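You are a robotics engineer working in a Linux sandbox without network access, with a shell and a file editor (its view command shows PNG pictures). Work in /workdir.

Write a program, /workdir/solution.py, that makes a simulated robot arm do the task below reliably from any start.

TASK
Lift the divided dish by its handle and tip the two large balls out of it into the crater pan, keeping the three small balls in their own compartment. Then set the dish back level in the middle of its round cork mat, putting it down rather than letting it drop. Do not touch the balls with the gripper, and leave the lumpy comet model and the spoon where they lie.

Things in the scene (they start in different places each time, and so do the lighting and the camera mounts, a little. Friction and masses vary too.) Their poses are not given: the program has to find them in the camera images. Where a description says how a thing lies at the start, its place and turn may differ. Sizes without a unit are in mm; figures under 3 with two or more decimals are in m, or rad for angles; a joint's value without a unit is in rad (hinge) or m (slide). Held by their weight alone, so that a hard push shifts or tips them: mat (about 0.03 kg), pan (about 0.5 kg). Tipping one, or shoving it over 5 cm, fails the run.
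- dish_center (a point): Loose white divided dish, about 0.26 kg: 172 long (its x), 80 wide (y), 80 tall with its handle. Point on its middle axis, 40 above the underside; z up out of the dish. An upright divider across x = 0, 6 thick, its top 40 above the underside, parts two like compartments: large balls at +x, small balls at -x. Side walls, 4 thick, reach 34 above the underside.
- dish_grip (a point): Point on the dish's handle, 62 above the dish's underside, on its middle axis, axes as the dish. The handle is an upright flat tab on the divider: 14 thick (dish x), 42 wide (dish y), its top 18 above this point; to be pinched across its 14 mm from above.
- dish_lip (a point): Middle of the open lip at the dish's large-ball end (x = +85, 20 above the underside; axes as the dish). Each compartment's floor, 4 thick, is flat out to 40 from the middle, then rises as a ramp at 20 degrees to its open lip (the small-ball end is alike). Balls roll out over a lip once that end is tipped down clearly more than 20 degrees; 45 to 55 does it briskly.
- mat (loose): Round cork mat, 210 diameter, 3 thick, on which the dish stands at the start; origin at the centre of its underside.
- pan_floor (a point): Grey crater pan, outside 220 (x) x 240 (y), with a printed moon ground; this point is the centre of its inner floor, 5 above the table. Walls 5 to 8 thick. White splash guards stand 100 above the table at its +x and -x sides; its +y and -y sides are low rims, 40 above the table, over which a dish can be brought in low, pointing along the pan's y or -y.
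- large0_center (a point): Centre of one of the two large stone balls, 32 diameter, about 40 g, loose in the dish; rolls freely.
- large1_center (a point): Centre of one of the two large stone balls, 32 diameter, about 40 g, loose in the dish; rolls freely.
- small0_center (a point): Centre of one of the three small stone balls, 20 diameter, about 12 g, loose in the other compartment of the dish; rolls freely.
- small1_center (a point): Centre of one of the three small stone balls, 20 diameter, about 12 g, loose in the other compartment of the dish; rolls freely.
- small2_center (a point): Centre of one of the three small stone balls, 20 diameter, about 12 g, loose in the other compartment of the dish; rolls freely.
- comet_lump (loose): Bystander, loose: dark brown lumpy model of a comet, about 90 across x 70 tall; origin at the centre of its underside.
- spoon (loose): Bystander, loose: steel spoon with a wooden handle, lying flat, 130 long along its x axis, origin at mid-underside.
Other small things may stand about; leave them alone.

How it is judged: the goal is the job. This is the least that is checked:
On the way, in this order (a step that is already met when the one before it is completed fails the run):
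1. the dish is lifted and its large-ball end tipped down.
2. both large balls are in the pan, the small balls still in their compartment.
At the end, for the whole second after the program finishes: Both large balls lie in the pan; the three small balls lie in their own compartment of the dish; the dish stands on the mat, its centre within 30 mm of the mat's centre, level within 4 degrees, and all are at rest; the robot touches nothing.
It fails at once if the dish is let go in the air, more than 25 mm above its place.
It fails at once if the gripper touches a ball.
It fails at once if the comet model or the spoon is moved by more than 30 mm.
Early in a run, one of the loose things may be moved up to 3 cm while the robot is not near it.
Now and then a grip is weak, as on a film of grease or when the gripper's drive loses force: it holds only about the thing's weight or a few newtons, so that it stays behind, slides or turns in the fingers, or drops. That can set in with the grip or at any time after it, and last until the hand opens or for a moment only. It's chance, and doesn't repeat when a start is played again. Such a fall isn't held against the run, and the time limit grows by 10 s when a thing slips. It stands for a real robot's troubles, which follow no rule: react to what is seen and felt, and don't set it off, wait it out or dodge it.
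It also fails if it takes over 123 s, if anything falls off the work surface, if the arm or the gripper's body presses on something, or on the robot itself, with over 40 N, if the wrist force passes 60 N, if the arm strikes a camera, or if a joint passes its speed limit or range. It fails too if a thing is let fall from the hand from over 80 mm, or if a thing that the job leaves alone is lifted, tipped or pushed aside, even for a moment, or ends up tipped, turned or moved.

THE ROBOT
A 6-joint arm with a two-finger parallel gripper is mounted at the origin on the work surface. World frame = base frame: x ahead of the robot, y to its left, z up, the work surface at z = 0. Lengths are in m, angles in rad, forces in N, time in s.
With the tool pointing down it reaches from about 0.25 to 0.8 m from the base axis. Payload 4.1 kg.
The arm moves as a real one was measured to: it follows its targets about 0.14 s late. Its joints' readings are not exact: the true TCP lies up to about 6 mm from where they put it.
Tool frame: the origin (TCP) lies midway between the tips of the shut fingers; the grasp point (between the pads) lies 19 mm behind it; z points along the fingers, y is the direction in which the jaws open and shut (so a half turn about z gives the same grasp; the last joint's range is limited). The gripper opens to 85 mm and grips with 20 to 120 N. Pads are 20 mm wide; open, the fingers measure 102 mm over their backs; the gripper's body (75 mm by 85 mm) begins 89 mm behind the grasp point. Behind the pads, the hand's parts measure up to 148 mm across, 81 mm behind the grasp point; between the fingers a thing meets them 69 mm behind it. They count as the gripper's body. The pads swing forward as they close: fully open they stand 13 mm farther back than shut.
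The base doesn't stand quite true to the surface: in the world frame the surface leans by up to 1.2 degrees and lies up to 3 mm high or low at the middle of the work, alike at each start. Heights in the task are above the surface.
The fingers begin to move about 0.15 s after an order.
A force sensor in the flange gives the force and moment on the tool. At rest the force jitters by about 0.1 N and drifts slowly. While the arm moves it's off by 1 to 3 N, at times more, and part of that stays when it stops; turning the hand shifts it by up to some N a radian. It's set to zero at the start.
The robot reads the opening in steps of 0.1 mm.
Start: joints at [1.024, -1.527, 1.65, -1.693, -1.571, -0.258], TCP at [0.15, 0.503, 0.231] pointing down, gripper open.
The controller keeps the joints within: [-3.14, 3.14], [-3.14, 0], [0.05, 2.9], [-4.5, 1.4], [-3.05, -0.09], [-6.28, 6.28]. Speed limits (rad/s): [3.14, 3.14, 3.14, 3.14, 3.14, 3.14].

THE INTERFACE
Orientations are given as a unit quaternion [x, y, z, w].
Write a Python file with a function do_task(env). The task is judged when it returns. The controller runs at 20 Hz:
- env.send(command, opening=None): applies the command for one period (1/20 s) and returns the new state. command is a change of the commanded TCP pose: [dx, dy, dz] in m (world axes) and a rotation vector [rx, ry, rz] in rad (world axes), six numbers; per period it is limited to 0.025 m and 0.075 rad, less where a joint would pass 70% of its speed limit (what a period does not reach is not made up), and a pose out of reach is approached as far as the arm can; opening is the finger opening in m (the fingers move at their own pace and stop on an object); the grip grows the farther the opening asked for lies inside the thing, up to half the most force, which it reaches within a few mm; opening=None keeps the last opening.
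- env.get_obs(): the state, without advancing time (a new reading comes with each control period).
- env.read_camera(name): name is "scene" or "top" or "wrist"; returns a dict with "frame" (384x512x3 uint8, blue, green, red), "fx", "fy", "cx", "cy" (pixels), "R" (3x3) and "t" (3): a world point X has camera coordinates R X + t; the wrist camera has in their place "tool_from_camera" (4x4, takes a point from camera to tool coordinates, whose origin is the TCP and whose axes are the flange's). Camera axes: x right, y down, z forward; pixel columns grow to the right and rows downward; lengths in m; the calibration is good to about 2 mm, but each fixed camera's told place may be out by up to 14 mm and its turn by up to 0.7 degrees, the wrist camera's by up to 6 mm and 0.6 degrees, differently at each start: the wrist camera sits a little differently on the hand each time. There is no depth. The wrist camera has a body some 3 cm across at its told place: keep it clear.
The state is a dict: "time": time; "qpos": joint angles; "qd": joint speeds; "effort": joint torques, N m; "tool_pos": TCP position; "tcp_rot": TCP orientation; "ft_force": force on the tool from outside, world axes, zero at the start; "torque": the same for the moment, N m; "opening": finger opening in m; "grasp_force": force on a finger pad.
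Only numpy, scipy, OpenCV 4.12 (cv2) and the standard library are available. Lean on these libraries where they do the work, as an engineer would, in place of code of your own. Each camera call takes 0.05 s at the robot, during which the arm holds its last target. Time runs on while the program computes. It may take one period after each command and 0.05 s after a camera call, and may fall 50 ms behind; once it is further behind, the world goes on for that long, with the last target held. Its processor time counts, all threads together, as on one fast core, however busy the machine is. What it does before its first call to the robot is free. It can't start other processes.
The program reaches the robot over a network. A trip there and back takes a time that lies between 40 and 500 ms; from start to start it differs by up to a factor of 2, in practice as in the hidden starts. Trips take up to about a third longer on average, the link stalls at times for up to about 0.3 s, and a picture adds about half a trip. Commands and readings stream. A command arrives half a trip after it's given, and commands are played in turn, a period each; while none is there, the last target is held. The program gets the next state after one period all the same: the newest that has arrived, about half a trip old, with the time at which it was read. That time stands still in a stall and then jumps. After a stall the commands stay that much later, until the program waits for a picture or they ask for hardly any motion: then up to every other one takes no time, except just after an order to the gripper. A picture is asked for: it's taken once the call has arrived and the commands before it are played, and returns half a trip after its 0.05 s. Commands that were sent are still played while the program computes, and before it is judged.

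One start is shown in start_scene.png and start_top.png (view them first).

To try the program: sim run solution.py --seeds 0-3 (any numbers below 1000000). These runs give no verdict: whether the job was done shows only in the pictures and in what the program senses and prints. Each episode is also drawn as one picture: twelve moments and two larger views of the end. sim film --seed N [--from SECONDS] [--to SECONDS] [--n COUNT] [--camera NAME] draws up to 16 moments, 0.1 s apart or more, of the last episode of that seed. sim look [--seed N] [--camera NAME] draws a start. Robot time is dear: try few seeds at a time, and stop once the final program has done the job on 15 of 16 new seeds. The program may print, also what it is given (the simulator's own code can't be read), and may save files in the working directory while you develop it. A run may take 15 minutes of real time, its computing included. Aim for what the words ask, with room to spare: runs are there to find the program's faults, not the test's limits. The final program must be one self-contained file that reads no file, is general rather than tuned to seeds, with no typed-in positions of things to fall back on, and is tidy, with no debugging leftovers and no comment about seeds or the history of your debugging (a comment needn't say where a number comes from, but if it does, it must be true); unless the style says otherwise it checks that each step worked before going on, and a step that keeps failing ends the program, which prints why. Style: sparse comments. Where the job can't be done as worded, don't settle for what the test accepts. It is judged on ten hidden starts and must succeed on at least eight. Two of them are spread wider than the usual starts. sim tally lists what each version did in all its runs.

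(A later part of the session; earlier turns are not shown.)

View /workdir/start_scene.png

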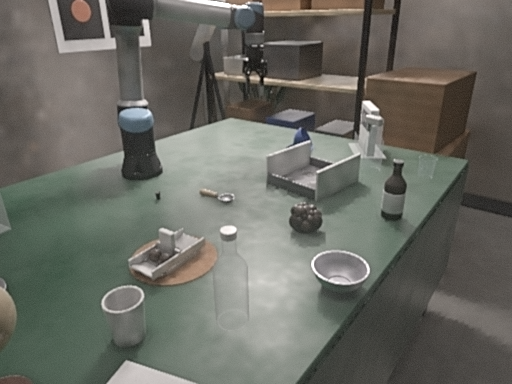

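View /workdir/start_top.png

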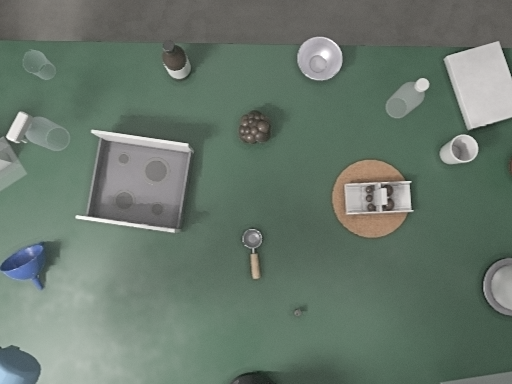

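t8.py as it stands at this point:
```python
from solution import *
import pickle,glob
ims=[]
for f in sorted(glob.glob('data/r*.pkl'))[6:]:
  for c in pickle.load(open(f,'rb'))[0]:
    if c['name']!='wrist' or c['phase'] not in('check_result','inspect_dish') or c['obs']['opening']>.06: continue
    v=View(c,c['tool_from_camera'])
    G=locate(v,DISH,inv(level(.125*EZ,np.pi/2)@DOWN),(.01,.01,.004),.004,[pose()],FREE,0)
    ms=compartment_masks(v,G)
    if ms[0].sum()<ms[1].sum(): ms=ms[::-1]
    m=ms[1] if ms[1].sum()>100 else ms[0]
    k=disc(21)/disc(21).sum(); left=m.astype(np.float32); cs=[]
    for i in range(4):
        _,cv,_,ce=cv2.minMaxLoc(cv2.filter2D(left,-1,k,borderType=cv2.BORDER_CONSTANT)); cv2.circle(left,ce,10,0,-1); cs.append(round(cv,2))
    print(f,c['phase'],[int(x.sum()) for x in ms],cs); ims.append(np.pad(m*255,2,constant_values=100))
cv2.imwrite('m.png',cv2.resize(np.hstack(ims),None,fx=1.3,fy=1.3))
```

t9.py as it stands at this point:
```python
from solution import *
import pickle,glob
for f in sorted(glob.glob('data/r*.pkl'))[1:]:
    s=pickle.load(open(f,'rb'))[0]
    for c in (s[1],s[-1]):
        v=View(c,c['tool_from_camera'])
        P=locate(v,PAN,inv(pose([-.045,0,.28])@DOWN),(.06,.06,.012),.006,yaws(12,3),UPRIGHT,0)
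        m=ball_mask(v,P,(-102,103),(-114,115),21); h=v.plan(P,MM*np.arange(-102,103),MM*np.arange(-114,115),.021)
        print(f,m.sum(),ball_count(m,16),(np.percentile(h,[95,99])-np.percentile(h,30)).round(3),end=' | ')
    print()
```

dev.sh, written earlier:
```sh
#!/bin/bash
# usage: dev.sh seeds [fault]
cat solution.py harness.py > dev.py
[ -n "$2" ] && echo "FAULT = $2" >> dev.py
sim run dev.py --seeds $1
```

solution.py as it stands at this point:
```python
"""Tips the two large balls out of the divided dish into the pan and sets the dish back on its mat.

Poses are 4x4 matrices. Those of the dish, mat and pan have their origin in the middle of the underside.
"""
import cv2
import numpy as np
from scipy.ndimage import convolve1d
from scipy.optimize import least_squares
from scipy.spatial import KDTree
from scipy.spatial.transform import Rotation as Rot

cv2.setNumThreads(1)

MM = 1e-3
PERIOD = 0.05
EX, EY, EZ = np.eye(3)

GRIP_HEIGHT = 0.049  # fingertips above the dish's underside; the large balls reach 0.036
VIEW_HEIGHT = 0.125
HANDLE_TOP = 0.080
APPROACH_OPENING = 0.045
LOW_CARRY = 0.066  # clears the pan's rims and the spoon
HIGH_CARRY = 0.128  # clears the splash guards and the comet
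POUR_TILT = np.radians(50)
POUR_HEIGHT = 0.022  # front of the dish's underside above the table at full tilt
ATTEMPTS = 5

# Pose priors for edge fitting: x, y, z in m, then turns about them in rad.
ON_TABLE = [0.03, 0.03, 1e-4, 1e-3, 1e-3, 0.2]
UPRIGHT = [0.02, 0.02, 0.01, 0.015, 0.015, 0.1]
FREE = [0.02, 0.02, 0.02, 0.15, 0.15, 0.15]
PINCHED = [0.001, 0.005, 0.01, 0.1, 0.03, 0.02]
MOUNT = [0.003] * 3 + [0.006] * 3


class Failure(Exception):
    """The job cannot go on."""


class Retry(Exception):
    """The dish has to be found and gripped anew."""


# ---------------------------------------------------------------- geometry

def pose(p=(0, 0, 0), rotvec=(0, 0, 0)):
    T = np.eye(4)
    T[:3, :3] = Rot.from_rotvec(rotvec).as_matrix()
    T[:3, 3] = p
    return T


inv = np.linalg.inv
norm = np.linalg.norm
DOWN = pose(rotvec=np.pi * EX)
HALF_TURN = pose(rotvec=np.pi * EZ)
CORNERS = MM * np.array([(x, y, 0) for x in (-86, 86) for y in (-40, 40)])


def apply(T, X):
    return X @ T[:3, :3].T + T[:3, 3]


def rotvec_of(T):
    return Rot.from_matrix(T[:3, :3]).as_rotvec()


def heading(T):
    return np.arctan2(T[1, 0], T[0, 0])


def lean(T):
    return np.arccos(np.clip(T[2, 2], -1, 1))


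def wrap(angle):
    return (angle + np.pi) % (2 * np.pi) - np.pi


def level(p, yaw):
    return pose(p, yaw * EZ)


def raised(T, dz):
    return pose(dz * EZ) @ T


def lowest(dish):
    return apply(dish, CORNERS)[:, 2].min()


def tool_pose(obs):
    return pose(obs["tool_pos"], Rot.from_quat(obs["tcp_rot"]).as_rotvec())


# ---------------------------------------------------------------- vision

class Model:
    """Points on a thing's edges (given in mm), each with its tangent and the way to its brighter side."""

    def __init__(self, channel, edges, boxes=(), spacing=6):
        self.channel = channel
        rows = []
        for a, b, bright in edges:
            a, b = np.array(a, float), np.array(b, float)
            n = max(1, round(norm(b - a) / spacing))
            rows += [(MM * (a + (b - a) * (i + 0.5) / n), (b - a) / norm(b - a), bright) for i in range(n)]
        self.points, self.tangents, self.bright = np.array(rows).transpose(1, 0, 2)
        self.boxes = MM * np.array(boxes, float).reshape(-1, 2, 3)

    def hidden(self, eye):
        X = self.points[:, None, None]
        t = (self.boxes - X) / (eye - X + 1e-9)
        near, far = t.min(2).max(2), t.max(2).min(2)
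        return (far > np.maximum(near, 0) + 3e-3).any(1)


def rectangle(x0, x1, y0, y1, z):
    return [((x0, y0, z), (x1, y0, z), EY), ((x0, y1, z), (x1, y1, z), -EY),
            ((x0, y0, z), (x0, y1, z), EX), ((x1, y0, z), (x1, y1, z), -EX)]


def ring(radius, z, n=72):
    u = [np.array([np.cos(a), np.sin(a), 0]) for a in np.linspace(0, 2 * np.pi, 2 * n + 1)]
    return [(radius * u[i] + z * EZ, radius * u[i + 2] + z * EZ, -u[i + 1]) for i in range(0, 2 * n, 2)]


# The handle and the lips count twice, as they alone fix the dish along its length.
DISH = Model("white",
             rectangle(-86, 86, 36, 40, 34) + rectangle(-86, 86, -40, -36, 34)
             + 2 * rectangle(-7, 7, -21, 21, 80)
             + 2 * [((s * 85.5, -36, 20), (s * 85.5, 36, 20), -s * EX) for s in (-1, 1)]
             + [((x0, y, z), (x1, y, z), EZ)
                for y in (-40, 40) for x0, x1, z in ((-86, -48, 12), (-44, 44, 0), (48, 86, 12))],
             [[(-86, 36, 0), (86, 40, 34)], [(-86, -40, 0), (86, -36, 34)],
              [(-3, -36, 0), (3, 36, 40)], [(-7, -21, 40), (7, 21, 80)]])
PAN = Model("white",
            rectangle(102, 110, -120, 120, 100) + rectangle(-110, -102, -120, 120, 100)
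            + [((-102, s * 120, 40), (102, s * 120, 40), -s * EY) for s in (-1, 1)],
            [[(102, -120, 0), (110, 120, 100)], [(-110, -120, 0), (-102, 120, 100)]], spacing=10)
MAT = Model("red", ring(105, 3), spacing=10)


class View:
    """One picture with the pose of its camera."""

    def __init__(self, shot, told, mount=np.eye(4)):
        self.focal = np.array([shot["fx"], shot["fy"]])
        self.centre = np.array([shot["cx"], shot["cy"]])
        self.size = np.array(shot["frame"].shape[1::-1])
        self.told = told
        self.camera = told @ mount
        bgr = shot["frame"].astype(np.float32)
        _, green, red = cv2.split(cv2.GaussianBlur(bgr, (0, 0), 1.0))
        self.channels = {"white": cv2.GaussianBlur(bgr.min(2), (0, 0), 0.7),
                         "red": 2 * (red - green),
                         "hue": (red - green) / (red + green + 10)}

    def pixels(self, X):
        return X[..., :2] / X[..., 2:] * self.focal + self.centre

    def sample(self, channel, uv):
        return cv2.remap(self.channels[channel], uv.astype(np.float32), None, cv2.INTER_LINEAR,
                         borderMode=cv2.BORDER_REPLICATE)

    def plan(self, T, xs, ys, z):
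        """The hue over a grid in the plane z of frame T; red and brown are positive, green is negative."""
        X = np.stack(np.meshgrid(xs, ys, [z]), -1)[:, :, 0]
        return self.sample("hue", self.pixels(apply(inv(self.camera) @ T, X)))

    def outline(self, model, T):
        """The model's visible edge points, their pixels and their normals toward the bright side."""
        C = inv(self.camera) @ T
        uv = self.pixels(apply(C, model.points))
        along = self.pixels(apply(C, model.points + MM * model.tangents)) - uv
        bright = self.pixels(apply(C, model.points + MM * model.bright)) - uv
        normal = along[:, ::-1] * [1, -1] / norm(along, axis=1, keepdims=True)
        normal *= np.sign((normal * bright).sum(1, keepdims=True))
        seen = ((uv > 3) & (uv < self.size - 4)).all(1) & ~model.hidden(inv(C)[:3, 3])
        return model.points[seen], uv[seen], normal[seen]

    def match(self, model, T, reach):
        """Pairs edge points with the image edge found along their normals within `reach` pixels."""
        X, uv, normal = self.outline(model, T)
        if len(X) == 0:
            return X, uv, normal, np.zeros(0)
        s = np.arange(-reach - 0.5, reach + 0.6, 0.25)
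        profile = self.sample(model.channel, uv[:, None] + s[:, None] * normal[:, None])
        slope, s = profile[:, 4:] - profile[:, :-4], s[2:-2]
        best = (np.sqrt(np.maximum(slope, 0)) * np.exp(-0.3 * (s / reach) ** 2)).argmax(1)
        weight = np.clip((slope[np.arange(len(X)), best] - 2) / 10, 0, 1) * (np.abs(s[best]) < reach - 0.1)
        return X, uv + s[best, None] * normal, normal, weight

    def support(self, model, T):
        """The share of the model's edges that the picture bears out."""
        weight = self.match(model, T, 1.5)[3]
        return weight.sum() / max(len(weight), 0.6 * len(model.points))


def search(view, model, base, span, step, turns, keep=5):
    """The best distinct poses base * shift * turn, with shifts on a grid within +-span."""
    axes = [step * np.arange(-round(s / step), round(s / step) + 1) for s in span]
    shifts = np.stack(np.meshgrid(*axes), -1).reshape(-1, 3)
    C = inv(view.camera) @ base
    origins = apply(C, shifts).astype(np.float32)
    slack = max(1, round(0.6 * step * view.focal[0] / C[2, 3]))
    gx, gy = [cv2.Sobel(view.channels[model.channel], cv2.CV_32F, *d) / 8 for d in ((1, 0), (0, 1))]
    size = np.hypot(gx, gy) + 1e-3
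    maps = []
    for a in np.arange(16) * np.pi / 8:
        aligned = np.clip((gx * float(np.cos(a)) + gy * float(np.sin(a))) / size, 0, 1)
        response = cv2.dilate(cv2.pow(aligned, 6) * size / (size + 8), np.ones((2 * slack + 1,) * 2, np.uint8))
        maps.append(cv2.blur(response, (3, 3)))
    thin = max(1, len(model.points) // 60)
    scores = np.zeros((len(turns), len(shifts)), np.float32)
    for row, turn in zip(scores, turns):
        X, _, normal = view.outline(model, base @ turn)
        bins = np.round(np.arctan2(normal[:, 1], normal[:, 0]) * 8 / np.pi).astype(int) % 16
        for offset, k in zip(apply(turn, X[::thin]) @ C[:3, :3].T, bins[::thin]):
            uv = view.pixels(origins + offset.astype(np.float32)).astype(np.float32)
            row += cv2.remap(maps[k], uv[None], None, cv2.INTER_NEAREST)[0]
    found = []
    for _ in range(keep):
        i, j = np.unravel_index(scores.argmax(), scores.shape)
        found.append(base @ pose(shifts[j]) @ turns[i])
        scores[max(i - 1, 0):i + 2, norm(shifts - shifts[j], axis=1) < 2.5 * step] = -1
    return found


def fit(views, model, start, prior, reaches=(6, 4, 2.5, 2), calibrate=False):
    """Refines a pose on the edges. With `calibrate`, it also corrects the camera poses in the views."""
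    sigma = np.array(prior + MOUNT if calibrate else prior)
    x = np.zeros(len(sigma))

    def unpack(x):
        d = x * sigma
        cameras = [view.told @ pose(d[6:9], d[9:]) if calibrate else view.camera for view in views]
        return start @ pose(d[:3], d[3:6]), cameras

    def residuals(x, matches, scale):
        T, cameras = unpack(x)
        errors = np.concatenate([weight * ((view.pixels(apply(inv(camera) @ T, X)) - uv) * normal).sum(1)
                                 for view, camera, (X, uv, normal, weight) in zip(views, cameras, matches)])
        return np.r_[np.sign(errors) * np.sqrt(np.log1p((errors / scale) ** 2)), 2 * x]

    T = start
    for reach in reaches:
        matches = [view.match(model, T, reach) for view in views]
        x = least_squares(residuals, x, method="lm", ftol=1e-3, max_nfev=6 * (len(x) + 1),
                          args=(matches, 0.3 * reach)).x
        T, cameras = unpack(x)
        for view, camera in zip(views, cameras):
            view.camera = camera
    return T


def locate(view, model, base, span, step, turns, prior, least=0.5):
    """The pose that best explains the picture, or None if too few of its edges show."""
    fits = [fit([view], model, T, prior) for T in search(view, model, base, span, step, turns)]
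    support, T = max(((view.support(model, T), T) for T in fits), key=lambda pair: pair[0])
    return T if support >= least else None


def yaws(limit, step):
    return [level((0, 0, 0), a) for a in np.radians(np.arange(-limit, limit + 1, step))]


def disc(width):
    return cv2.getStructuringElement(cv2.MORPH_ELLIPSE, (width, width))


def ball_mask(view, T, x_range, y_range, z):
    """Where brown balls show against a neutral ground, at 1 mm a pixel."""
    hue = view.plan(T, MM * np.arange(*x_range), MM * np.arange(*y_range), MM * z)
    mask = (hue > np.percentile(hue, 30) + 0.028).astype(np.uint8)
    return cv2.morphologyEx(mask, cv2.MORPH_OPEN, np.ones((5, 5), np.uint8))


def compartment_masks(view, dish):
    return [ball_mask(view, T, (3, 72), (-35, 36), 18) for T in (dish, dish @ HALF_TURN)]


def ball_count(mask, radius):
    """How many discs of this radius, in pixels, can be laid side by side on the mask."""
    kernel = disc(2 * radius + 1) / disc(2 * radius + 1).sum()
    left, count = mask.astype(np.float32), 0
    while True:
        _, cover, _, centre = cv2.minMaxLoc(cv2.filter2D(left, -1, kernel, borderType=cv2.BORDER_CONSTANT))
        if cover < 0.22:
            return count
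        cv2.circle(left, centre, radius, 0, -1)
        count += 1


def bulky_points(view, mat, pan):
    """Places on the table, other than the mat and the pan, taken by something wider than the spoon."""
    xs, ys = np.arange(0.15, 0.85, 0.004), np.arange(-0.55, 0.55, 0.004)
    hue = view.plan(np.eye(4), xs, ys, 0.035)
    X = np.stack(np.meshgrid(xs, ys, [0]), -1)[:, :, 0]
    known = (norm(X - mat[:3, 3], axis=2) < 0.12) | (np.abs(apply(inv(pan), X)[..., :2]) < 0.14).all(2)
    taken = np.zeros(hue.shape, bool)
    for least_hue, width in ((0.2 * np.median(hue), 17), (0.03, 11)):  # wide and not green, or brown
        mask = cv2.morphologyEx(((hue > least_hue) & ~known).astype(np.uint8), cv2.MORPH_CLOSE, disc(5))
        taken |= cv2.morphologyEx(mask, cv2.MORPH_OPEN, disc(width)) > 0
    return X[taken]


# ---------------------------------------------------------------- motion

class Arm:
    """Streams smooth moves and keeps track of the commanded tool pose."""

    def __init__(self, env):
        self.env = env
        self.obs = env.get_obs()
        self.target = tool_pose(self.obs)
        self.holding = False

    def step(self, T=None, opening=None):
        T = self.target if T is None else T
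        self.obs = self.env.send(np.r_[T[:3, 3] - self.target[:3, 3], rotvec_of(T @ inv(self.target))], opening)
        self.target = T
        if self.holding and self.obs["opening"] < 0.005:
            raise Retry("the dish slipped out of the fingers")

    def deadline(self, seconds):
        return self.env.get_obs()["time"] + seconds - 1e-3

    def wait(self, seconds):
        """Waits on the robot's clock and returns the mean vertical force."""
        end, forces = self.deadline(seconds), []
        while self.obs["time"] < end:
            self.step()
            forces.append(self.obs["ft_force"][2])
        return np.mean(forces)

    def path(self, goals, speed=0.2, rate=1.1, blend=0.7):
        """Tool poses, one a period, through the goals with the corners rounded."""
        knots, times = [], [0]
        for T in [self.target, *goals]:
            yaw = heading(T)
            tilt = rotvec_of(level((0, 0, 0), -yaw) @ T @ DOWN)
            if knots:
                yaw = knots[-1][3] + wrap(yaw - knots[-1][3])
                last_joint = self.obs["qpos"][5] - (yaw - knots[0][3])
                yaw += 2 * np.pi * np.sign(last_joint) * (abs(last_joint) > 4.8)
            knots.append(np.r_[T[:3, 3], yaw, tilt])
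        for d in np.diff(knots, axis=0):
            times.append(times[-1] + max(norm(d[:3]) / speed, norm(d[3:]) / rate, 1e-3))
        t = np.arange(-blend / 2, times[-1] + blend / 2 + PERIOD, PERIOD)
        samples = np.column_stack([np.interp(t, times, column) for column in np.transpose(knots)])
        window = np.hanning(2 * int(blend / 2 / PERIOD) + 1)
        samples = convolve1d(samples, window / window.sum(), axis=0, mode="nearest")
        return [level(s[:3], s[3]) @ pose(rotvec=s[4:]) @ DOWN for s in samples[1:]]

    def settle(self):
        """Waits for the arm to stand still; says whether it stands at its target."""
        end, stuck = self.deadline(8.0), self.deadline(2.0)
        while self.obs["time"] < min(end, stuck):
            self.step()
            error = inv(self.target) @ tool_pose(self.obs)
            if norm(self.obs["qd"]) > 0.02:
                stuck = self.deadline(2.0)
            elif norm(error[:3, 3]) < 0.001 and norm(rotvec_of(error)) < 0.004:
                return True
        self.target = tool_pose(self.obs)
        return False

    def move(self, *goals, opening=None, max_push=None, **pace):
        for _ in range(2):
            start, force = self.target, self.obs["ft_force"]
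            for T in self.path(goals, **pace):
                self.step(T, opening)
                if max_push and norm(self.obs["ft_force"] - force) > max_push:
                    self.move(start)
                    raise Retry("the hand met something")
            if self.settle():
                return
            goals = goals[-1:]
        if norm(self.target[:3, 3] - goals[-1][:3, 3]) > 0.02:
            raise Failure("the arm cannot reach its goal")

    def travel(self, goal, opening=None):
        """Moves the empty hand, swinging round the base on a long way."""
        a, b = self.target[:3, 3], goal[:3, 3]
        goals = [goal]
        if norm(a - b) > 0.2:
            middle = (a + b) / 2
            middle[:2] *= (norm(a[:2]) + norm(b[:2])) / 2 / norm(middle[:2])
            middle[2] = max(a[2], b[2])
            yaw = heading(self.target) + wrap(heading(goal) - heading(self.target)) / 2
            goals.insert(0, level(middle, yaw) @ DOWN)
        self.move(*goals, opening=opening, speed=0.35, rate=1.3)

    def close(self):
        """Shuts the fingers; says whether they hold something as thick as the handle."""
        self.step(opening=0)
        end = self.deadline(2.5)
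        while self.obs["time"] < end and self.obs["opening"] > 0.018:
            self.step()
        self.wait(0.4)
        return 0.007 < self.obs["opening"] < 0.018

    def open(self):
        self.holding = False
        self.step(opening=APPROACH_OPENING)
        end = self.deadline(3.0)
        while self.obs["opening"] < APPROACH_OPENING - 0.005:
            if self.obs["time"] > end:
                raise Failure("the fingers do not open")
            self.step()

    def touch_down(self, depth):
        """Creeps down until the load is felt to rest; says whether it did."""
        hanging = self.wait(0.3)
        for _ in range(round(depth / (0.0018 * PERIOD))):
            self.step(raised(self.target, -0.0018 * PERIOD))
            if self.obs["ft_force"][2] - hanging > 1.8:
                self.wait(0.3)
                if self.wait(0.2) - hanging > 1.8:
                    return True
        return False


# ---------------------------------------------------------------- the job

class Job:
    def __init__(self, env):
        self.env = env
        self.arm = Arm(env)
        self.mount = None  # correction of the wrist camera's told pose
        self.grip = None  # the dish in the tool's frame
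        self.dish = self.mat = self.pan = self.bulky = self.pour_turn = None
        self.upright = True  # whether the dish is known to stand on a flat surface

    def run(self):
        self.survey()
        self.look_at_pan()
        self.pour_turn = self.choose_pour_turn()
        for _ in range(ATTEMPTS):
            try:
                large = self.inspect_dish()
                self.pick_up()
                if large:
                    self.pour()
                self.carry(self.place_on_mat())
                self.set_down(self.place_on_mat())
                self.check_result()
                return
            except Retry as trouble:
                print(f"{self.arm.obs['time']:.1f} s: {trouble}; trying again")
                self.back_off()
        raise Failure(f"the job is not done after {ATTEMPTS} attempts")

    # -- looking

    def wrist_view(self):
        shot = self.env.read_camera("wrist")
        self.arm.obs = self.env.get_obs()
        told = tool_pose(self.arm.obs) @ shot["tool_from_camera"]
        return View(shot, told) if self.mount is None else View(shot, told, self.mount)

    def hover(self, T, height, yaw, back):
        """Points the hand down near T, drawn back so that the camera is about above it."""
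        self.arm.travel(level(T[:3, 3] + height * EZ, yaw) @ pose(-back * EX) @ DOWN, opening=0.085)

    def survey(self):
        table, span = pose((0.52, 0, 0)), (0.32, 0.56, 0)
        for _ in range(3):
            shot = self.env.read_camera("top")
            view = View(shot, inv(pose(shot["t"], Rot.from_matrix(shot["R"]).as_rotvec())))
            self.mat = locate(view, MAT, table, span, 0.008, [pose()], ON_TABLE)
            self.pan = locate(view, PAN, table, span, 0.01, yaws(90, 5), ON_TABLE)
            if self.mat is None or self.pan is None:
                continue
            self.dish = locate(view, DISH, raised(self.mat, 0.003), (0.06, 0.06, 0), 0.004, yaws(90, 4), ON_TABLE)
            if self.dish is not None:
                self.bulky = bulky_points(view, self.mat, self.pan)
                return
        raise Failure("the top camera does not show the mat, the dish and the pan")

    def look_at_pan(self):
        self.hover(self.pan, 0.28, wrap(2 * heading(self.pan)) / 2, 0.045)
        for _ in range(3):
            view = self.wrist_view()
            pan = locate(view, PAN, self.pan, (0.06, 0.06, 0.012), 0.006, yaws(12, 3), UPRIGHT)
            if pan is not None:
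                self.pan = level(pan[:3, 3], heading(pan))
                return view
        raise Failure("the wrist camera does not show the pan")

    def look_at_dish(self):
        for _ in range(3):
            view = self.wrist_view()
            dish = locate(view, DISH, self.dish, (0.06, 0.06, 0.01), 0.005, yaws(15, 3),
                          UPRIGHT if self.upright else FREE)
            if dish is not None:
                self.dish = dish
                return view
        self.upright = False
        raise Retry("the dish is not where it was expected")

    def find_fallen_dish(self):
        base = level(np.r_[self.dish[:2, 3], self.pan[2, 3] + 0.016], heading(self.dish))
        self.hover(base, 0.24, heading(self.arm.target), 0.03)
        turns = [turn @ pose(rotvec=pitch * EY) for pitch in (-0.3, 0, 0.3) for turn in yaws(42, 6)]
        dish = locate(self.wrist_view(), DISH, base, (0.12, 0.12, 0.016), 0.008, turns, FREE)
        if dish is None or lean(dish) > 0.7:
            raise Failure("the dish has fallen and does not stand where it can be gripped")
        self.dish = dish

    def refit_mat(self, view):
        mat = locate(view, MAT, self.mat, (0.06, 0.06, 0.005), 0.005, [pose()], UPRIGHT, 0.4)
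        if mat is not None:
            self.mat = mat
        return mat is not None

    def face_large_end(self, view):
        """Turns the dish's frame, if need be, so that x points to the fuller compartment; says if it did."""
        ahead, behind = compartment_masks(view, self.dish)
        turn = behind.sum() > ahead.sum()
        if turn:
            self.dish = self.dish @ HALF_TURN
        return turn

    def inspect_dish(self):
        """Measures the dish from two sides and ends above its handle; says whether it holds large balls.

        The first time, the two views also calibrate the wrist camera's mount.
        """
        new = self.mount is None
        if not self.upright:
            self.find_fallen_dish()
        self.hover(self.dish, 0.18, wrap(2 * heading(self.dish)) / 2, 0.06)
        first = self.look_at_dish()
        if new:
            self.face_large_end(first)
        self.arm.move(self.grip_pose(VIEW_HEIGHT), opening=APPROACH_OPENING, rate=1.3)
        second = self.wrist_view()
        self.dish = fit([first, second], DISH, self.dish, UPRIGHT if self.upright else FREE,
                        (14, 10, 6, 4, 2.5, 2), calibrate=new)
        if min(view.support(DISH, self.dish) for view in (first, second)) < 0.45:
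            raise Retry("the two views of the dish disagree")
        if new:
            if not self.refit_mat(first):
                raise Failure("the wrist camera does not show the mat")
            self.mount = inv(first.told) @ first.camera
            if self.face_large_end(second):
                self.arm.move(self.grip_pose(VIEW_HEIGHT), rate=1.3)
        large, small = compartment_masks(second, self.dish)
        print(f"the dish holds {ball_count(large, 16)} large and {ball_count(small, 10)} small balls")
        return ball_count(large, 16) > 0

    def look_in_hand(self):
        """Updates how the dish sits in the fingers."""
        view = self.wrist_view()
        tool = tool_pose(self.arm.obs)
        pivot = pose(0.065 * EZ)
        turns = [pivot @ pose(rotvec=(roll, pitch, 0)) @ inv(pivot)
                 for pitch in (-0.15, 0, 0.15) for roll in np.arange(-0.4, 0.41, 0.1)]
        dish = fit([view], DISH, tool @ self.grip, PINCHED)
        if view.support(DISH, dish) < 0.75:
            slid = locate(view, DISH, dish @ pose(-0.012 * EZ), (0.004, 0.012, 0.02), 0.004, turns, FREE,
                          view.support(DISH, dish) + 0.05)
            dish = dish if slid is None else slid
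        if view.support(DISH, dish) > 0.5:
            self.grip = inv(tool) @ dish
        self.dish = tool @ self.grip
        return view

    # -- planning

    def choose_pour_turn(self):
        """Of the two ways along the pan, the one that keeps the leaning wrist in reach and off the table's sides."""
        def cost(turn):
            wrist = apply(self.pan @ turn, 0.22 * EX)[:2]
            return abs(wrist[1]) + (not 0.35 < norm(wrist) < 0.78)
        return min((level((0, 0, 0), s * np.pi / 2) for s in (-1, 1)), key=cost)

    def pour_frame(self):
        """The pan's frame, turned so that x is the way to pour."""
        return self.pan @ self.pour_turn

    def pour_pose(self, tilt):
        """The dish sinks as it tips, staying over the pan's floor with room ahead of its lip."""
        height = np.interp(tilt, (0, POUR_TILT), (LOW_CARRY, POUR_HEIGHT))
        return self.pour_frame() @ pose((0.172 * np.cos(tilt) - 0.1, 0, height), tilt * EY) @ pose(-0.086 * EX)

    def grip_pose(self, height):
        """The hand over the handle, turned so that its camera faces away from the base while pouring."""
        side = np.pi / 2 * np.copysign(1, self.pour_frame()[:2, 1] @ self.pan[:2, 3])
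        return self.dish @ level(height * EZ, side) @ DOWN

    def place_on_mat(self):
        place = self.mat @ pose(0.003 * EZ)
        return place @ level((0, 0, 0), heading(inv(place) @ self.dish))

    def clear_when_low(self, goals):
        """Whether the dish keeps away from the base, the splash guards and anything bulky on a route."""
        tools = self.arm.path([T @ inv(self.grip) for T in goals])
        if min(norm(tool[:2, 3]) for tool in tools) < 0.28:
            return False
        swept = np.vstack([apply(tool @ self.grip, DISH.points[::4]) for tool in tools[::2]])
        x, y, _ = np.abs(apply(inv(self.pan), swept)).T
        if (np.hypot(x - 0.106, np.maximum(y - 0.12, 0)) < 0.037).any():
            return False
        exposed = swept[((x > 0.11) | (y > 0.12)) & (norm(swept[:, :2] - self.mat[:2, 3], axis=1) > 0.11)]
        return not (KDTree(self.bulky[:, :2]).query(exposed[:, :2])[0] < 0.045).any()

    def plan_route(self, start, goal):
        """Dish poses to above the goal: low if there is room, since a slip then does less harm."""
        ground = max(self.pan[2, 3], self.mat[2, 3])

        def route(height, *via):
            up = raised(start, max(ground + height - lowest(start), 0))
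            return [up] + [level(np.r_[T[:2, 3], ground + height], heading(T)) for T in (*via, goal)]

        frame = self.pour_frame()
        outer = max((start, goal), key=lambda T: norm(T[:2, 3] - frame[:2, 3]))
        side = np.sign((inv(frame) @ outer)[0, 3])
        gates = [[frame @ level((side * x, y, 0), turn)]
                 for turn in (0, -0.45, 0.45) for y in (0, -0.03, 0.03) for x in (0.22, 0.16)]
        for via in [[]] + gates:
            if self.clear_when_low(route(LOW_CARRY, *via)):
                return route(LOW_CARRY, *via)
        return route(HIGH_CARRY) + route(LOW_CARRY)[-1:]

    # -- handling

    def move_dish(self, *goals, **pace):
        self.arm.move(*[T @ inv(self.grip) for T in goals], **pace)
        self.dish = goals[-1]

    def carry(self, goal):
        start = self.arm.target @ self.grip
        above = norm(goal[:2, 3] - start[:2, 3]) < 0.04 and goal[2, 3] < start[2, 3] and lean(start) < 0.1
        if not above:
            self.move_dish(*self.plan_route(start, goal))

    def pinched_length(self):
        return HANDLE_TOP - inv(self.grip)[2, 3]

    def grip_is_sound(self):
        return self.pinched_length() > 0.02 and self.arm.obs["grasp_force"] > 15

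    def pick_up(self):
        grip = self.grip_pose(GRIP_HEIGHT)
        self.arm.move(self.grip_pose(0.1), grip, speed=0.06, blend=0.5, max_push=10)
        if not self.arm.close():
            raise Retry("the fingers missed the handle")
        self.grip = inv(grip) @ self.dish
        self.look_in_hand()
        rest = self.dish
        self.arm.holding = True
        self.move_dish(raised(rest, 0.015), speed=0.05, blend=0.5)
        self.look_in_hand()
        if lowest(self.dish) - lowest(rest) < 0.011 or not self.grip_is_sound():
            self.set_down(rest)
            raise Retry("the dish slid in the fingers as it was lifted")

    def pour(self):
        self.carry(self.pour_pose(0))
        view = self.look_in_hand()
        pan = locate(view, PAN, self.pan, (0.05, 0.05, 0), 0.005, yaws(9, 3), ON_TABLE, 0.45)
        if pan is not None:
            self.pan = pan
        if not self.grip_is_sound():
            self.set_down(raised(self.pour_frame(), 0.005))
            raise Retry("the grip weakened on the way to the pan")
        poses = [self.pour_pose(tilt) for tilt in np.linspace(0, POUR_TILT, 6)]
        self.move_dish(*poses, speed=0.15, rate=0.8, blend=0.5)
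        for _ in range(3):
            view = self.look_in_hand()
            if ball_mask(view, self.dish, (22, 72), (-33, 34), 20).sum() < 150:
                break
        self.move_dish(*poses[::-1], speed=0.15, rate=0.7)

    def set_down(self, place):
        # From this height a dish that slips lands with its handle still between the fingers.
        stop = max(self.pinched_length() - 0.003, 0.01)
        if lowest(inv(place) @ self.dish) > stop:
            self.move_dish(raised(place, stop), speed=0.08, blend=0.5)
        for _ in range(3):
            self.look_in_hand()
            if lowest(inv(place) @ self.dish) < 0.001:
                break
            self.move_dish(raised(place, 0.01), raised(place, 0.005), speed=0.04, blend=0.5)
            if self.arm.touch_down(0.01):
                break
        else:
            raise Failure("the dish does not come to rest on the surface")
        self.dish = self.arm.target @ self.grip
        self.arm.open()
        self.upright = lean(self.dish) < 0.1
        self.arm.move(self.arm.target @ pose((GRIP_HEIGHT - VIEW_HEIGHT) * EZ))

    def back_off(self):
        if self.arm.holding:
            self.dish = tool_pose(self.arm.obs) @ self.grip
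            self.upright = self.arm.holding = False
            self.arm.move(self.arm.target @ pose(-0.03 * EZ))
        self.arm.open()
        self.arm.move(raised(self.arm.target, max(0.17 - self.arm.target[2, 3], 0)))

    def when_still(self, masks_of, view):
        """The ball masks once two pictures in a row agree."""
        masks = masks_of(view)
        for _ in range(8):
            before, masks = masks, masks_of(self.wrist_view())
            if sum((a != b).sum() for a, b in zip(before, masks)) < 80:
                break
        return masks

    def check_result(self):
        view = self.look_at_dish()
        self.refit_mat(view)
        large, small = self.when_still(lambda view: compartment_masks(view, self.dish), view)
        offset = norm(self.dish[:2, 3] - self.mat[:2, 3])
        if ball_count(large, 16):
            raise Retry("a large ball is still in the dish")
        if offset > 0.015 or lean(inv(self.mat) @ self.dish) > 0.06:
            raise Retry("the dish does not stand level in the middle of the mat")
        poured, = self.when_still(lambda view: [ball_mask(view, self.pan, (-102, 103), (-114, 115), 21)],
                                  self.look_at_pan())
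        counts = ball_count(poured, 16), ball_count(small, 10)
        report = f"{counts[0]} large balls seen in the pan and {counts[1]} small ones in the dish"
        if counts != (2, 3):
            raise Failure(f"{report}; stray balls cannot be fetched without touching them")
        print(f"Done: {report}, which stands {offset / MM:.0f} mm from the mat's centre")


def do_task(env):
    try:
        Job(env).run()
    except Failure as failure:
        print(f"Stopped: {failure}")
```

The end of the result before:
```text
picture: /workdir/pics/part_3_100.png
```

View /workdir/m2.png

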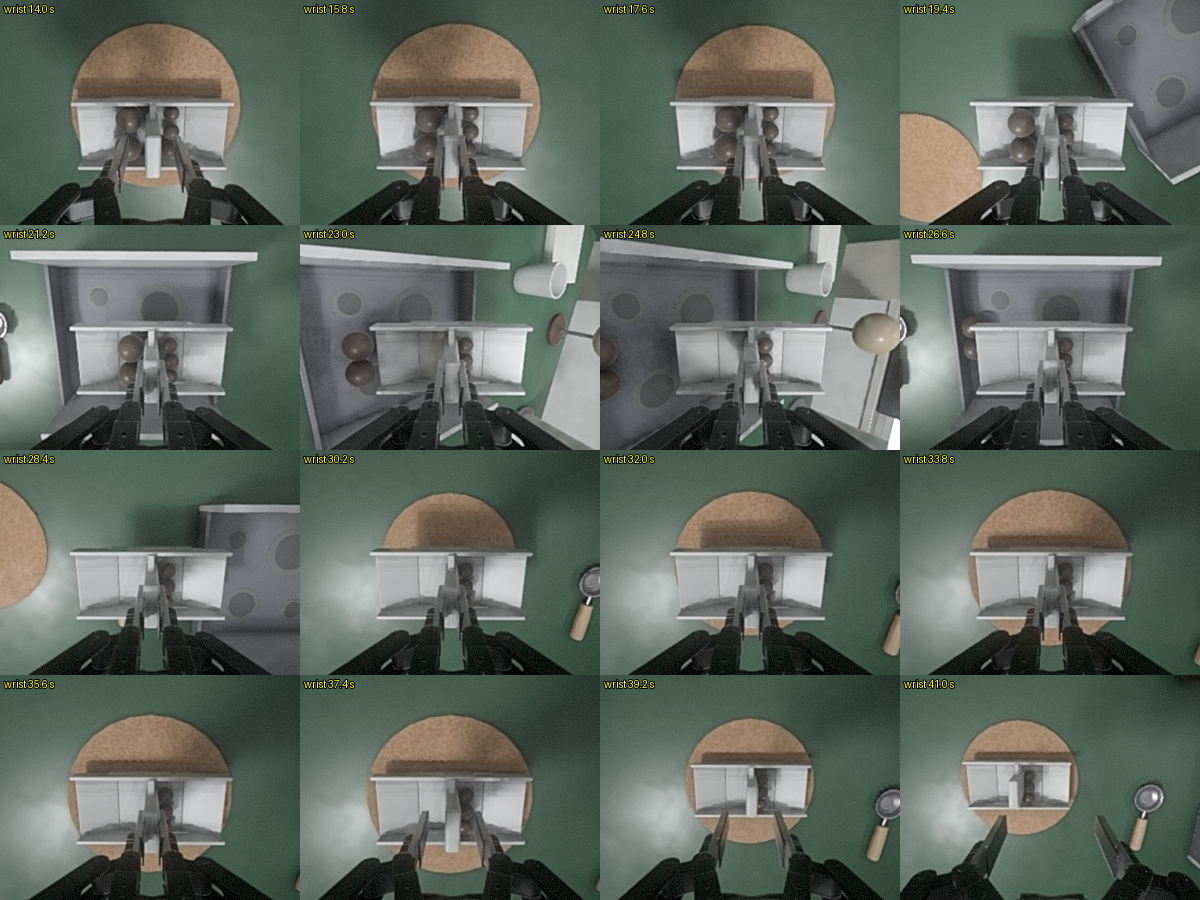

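```bash
cd /workdir; ./dev.sh 100 | tail -8; ./dev.sh 103 | tail -8; cat > t8.py <<'E'
from solution import *
import pickle,glob
rows=[]
for f in sorted(glob.glob('data/r*.pkl'))[9:]:
  ims=[]
  for c in pickle.load(open(f,'rb'))[0]:
    if c['name']!='wrist' or c['phase'] not in('check_result','inspect_dish') or c['obs']['opening']>.06: continue
    v=View(c,c['tool_from_camera'])
    G=locate(v,DISH,inv(level(.125*EZ,np.pi/2)@DOWN),(.01,.01,.004),.004,[pose()],FREE,0)
    h=v.plan(G,MM*np.arange(-72,73),MM*np.arange(-35,36),.018); h-=np.percentile(h,30)
    v.channels['hue']=c['frame']; im=v.plan(G,MM*np.arange(-72,73),MM*np.arange(-35,36),.018)
    ims.append(np.hstack([im,cv2.applyColorMap(np.clip(h/0.06*255,0,255).astype(np.uint8),cv2.COLORMAP_JET)]))
  rows.append(np.hstack([ims[0],ims[-1]]))
cv2.imwrite('m.png',cv2.resize(np.vstack(rows),None,fx=2.6,fy=2.6))
E
python t8.py
```

View /workdir/m.png

```text
     26.7- 30.2 carry zmax 0.122
     31.5- 32.0 look_in_hand tcp_in_dish [-1.3  0.3 49.3] tilt [0.7 0.3] sup 0.77 gf 60 op 0.0110 z 0.0371
     30.2- 38.9 set_down z 0.0104 place 0.0097
     40.5- 43.7 look_at_pan pan [ 0.5348 -0.23    0.0051] sup 1.00
    Stopped: 2 large balls seen in the pan and 1 small ones in the dish; stray balls cannot be fetched without touching them
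    data/r014.pkl
seed 100 drawn, picture: /workdir/pics/film_22_100.png
1 run
     25.6- 29.1 carry zmax 0.126
     30.6- 31.1 look_in_hand tcp_in_dish [-0.1  0.1 49.4] tilt [-0.4  0.5] sup 0.81 gf 60 op 0.0110 z 0.0323
     29.1- 38.2 set_down z 0.0052 place 0.0049
     41.1- 44.4 look_at_pan pan [0.3703 0.2422 0.0108] sup 0.91
    Stopped: 2 large balls seen in the pan and 2 small ones in the dish; stray balls cannot be fetched without touching them
    data/r015.pkl
seed 103 drawn, picture: /workdir/pics/film_23_103.png
1 run
```

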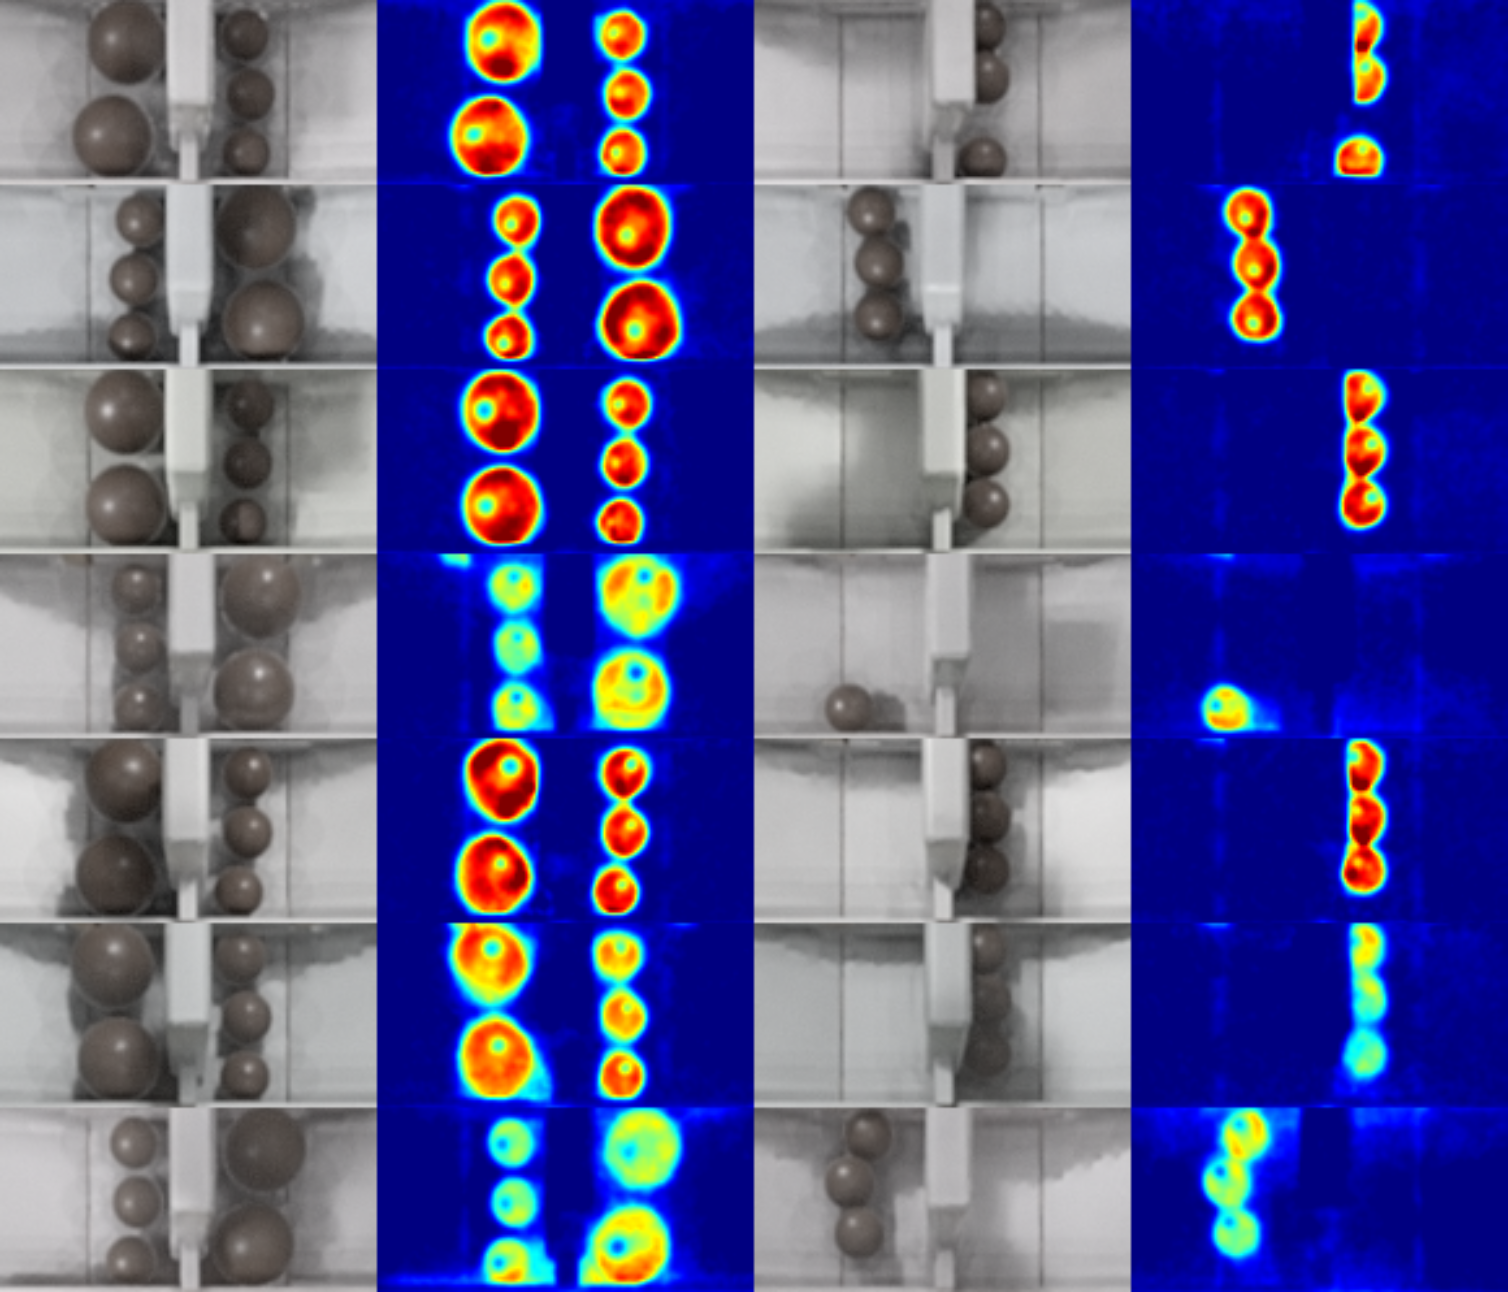

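```bash
cd /workdir; python - <<'E'
s=open('solution.py').read()
def rep(a,b):
    global s
    assert s.count(a)==1,a
    s=s.replace(a,b)
rep('''def ball_mask(view, T, x_range, y_range, z):
    """Where brown balls show against a neutral ground, at 1 mm a pixel."""''','''def ball_mask(view, T, x_range, y_range, z, least=0.013):
    """Where brown balls show against a neutral ground, at 1 mm a pixel; haze and shade vary the contrast."""''')
rep('''    mask = (hue > np.percentile(hue, 30) + 0.028).astype(np.uint8)
''','''    ground, peak = np.percentile(hue, (30, 99))
    mask = (hue - ground > max(0.5 * (peak - ground), least)).astype(np.uint8)
''')
rep('''def ball_count(''','''def pan_masks(view, pan):
    return [ball_mask(view, pan, (-102, 103), (-114, 115), 21, least=0.018)]  # the craters are faintly brown


def ball_count(''')
rep('''self.when_still(lambda view: [ball_mask(view, self.pan, (-102, 103), (-114, 115), 21)],
                                  self.look_at_pan())''','''self.when_still(lambda view: pan_masks(view, self.pan), self.look_at_pan())''')
rep("                if large:\n","                if large or not self.tipped:\n")
rep("        self.upright = True  #","        self.tipped = False\n        self.upright = True  #")
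rep("        self.move_dish(*poses, speed=0.15, rate=0.8","        self.tipped = True\n        self.move_dish(*poses, speed=0.15, rate=0.8")
rep('''            raise Failure(f"{report}; stray balls cannot be fetched without touching them")''','''            raise Failure(f"{report}; a stray ball cannot be fetched without touching it")''')
open('solution.py','w').write(s)
E
cat > t9.py <<'E'
from solution import *
import pickle,glob
for f in sorted(glob.glob('data/r*.pkl'))[6:]:
    s=pickle.load(open(f,'rb'))[0]; out=[]
    for c in (s[1],s[-1]):
        v=View(c,c['tool_from_camera'])
        P=locate(v,PAN,inv(pose([-.045,0,.28])@DOWN),(.06,.06,.012),.006,yaws(12,3),UPRIGHT,0)
        out.append('pan %d'%ball_count(pan_masks(v,P)[0],16))
    for c in s:
        if c['name']!='wrist': continue
        v=View(c,c['tool_from_camera'])
        if c['phase'] in('check_result','inspect_dish') and c['obs']['opening']<.06:
            G=locate(v,DISH,inv(level(.125*EZ,np.pi/2)@DOWN),(.01,.01,.004),.004,[pose()],FREE,0)
            a,b=compartment_masks(v,G); big=(a.sum()>b.sum())==(min(a.sum(),b.sum())>300)
            L,S=(a,b) if big else (b,a)
            out.append('%s %d/%d (%d,%d) s%.2f'%(c['phase'][0],ball_count(L,16),ball_count(S,10),L.sum(),S.sum(),v.support(DISH,G)))
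        elif c['phase']=='pour' and lean(tool_pose(c['obs'])@DOWN)>.5:
            G=locate(v,DISH,inv(level(.05*EZ,np.pi/2)@DOWN),(.008,.008,.004),.004,[pose()],PINCHED,0)
            out.append('tilt %s'%[int(ball_mask(v,T,(22,72),(-33,34),20).sum()) for T in (G,G@HALF_TURN)])
    print(f[5:9],' | '.join(out))
E
python t9.py
```

```text
r006 pan 0 | pan 2 | i 2/3 (1365,752) s0.92 | i 2/3 (1221,723) s0.92 | tilt [0, 108] | c 0/3 (0,733) s0.93 | c 0/3 (0,752) s0.93
r007 pan 0 | pan 1 | i 2/3 (1338,806) s0.93 | i 1/2 (611,458) s0.94 | tilt [71, 0] | c 0/2 (0,422) s0.86 | c 0/2 (0,415) s0.86
r008 pan 0 | pan 2 | i 2/3 (1300,672) s0.94 | i 2/3 (1297,686) s0.93 | tilt [0, 77] | c 0/3 (50,687) s0.90 | c 0/3 (50,694) s0.90
r009 pan 0 | pan 2 | i 2/3 (1303,751) s0.89 | i 2/3 (1330,669) s0.93 | tilt [40, 0] | c 0/3 (0,533) s0.93 | c 0/3 (0,530) s0.92
r010 pan 0 | pan 2 | i 2/3 (1390,752) s0.92 | i 2/3 (1424,785) s0.93 | tilt [0, 76] | c 0/3 (0,814) s0.89 | c 0/3 (0,804) s0.89
r011 pan 0 | pan 2 | i 2/3 (1265,730) s0.89 | tilt [1064, 41] | i 0/3 (0,673) s0.94 | c 0/3 (0,668) s0.92 | c 0/3 (0,692) s0.92
r012 pan 0 | pan 3 | i 2/3 (1429,911) s0.87 | tilt [0, 106] | i 0/1 (0,230) s0.88 | c 0/1 (0,260) s0.91 | c 0/1 (0,257) s0.91
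r013 pan 0 | pan 2 | i 2/3 (1289,760) s0.90 | tilt [87, 0] | c 0/3 (0,647) s0.88 | c 0/3 (0,659) s0.88
r014 pan 0 | pan 2 | i 2/3 (1450,790) s0.91 | tilt [92, 0] | c 0/3 (0,577) s0.81 | c 0/3 (0,583) s0.82 | c 0/3 (0,616) s0.81
r015 pan 0 | pan 2 | i 2/4 (1391,874) s0.92 | tilt [0, 73] | c 0/3 (0,836) s0.85 | c 0/3 (0,840) s0.85 | c 0/3 (0,825) s0.85 | c 0/3 (0,821) s0.85 | c 0/3 (0,808) s0.85
```

```bash
cd /workdir; python - <<'E'
s=open('solution.py').read()
def rep(a,b):
    global s
    assert s.count(a)==1,a
    s=s.replace(a,b)
rep('''        if ball_count(large, 16):
            raise Retry("a large ball is still in the dish")
''','')
rep('''        counts = ball_count(poured, 16), ball_count(small, 10)
        report = f"{counts[0]} large balls seen in the pan and {counts[1]} small ones in the dish"
        if counts != (2, 3):
''','''        in_pan, in_dish = ball_count(poured, 16), min(ball_count(small, 10), 3)
        if in_pan < 2 and ball_count(large, 16):
            raise Retry("a large ball is still in the dish")
        report = f"{in_pan} large balls seen in the pan and {in_dish} small ones in the dish"
        if (in_pan, in_dish) != (2, 3):
''')
rep('''        large, small = compartment_masks(second, self.dish)
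        print(f"the dish holds {ball_count(large, 16)} large and {ball_count(small, 10)} small balls")
        return ball_count(large, 16) > 0''','''        return ball_count(compartment_masks(second, self.dish)[0], 16) > 0''')
open('solution.py','w').write(s)
E
sim run solution.py --seeds 200-203; sim run solution.py --seeds 204-207
```

```text
seed 200: ran (51.18 s, 1.4 s of it while the program computed)
  peaks (forces smoothed over 0.04 s; joint_speed as a share of its limit): {'wrist_N': 5.83, 'joint_speed': 0.4}
  printed:
    Done: 2 large balls seen in the pan and 3 small ones in the dish, which stands 1 mm from the mat's centre
seed 201: ran (46.57 s, 1.52 s of it while the program computed)
  peaks (forces smoothed over 0.04 s; joint_speed as a share of its limit): {'wrist_N': 6.12, 'joint_speed': 0.4}
  printed:
    Done: 2 large balls seen in the pan and 3 small ones in the dish, which stands 2 mm from the mat's centre
seed 202: ran (49.48 s, 1.42 s of it while the program computed)
  peaks (forces smoothed over 0.04 s; joint_speed as a share of its limit): {'wrist_N': 9.51, 'joint_speed': 0.41}
  printed:
    Done: 2 large balls seen in the pan and 3 small ones in the dish, which stands 0 mm from the mat's centre
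seed 203: ran (45.83 s, 1.32 s of it while the program computed)
  peaks (forces smoothed over 0.04 s; joint_speed as a share of its limit): {'wrist_N': 7.6, 'joint_speed': 0.43}
  printed:
    Done: 2 large balls seen in the pan and 3 small ones in the dish, which stands 1 mm from the mat's centre
seed 200 drawn, picture: /workdir/pics/film_27_200.png
seed 201 drawn, picture: /workdir/pics/film_27_201.png
seed 202 drawn, picture: /workdir/pics/film_27_202.png
seed 203 drawn, picture: /workdir/pics/film_27_203.png
4 run
seed 204: ran (51.63 s, 1.43 s of it while the program computed)
  peaks (forces smoothed over 0.04 s; joint_speed as a share of its limit): {'wrist_N': 5.56, 'joint_speed': 0.4}
  printed:
    Done: 2 large balls seen in the pan and 3 small ones in the dish, which stands 0 mm from the mat's centre
seed 205: ran (49.26 s, 1.68 s of it while the program computed)
  peaks (forces smoothed over 0.04 s; joint_speed as a share of its limit): {'wrist_N': 5.09, 'joint_speed': 0.47}
  printed:
    Done: 2 large balls seen in the pan and 3 small ones in the dish, which stands 2 mm from the mat's centre
seed 206: ran (48.66 s, 1.48 s of it while the program computed)
  peaks (forces smoothed over 0.04 s; joint_speed as a share of its limit): {'wrist_N': 6.22, 'joint_speed': 0.47}
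  printed:
    Done: 2 large balls seen in the pan and 3 small ones in the dish, which stands 1 mm from the mat's centre
seed 207: ran (53.52 s, 1.6 s of it while the program computed)
  peaks (forces smoothed over 0.04 s; joint_speed as a share of its limit): {'wrist_N': 9.63, 'joint_speed': 0.43}
  printed:
    Done: 2 large balls seen in the pan and 3 small ones in the dish, which stands 1 mm from the mat's centre
seed 204 drawn, picture: /workdir/pics/film_31_204.png
seed 205 drawn, picture: /workdir/pics/film_31_205.png
seed 206 drawn, picture: /workdir/pics/film_31_206.png
seed 207 drawn, picture: /workdir/pics/film_31_207.png
4 run
```

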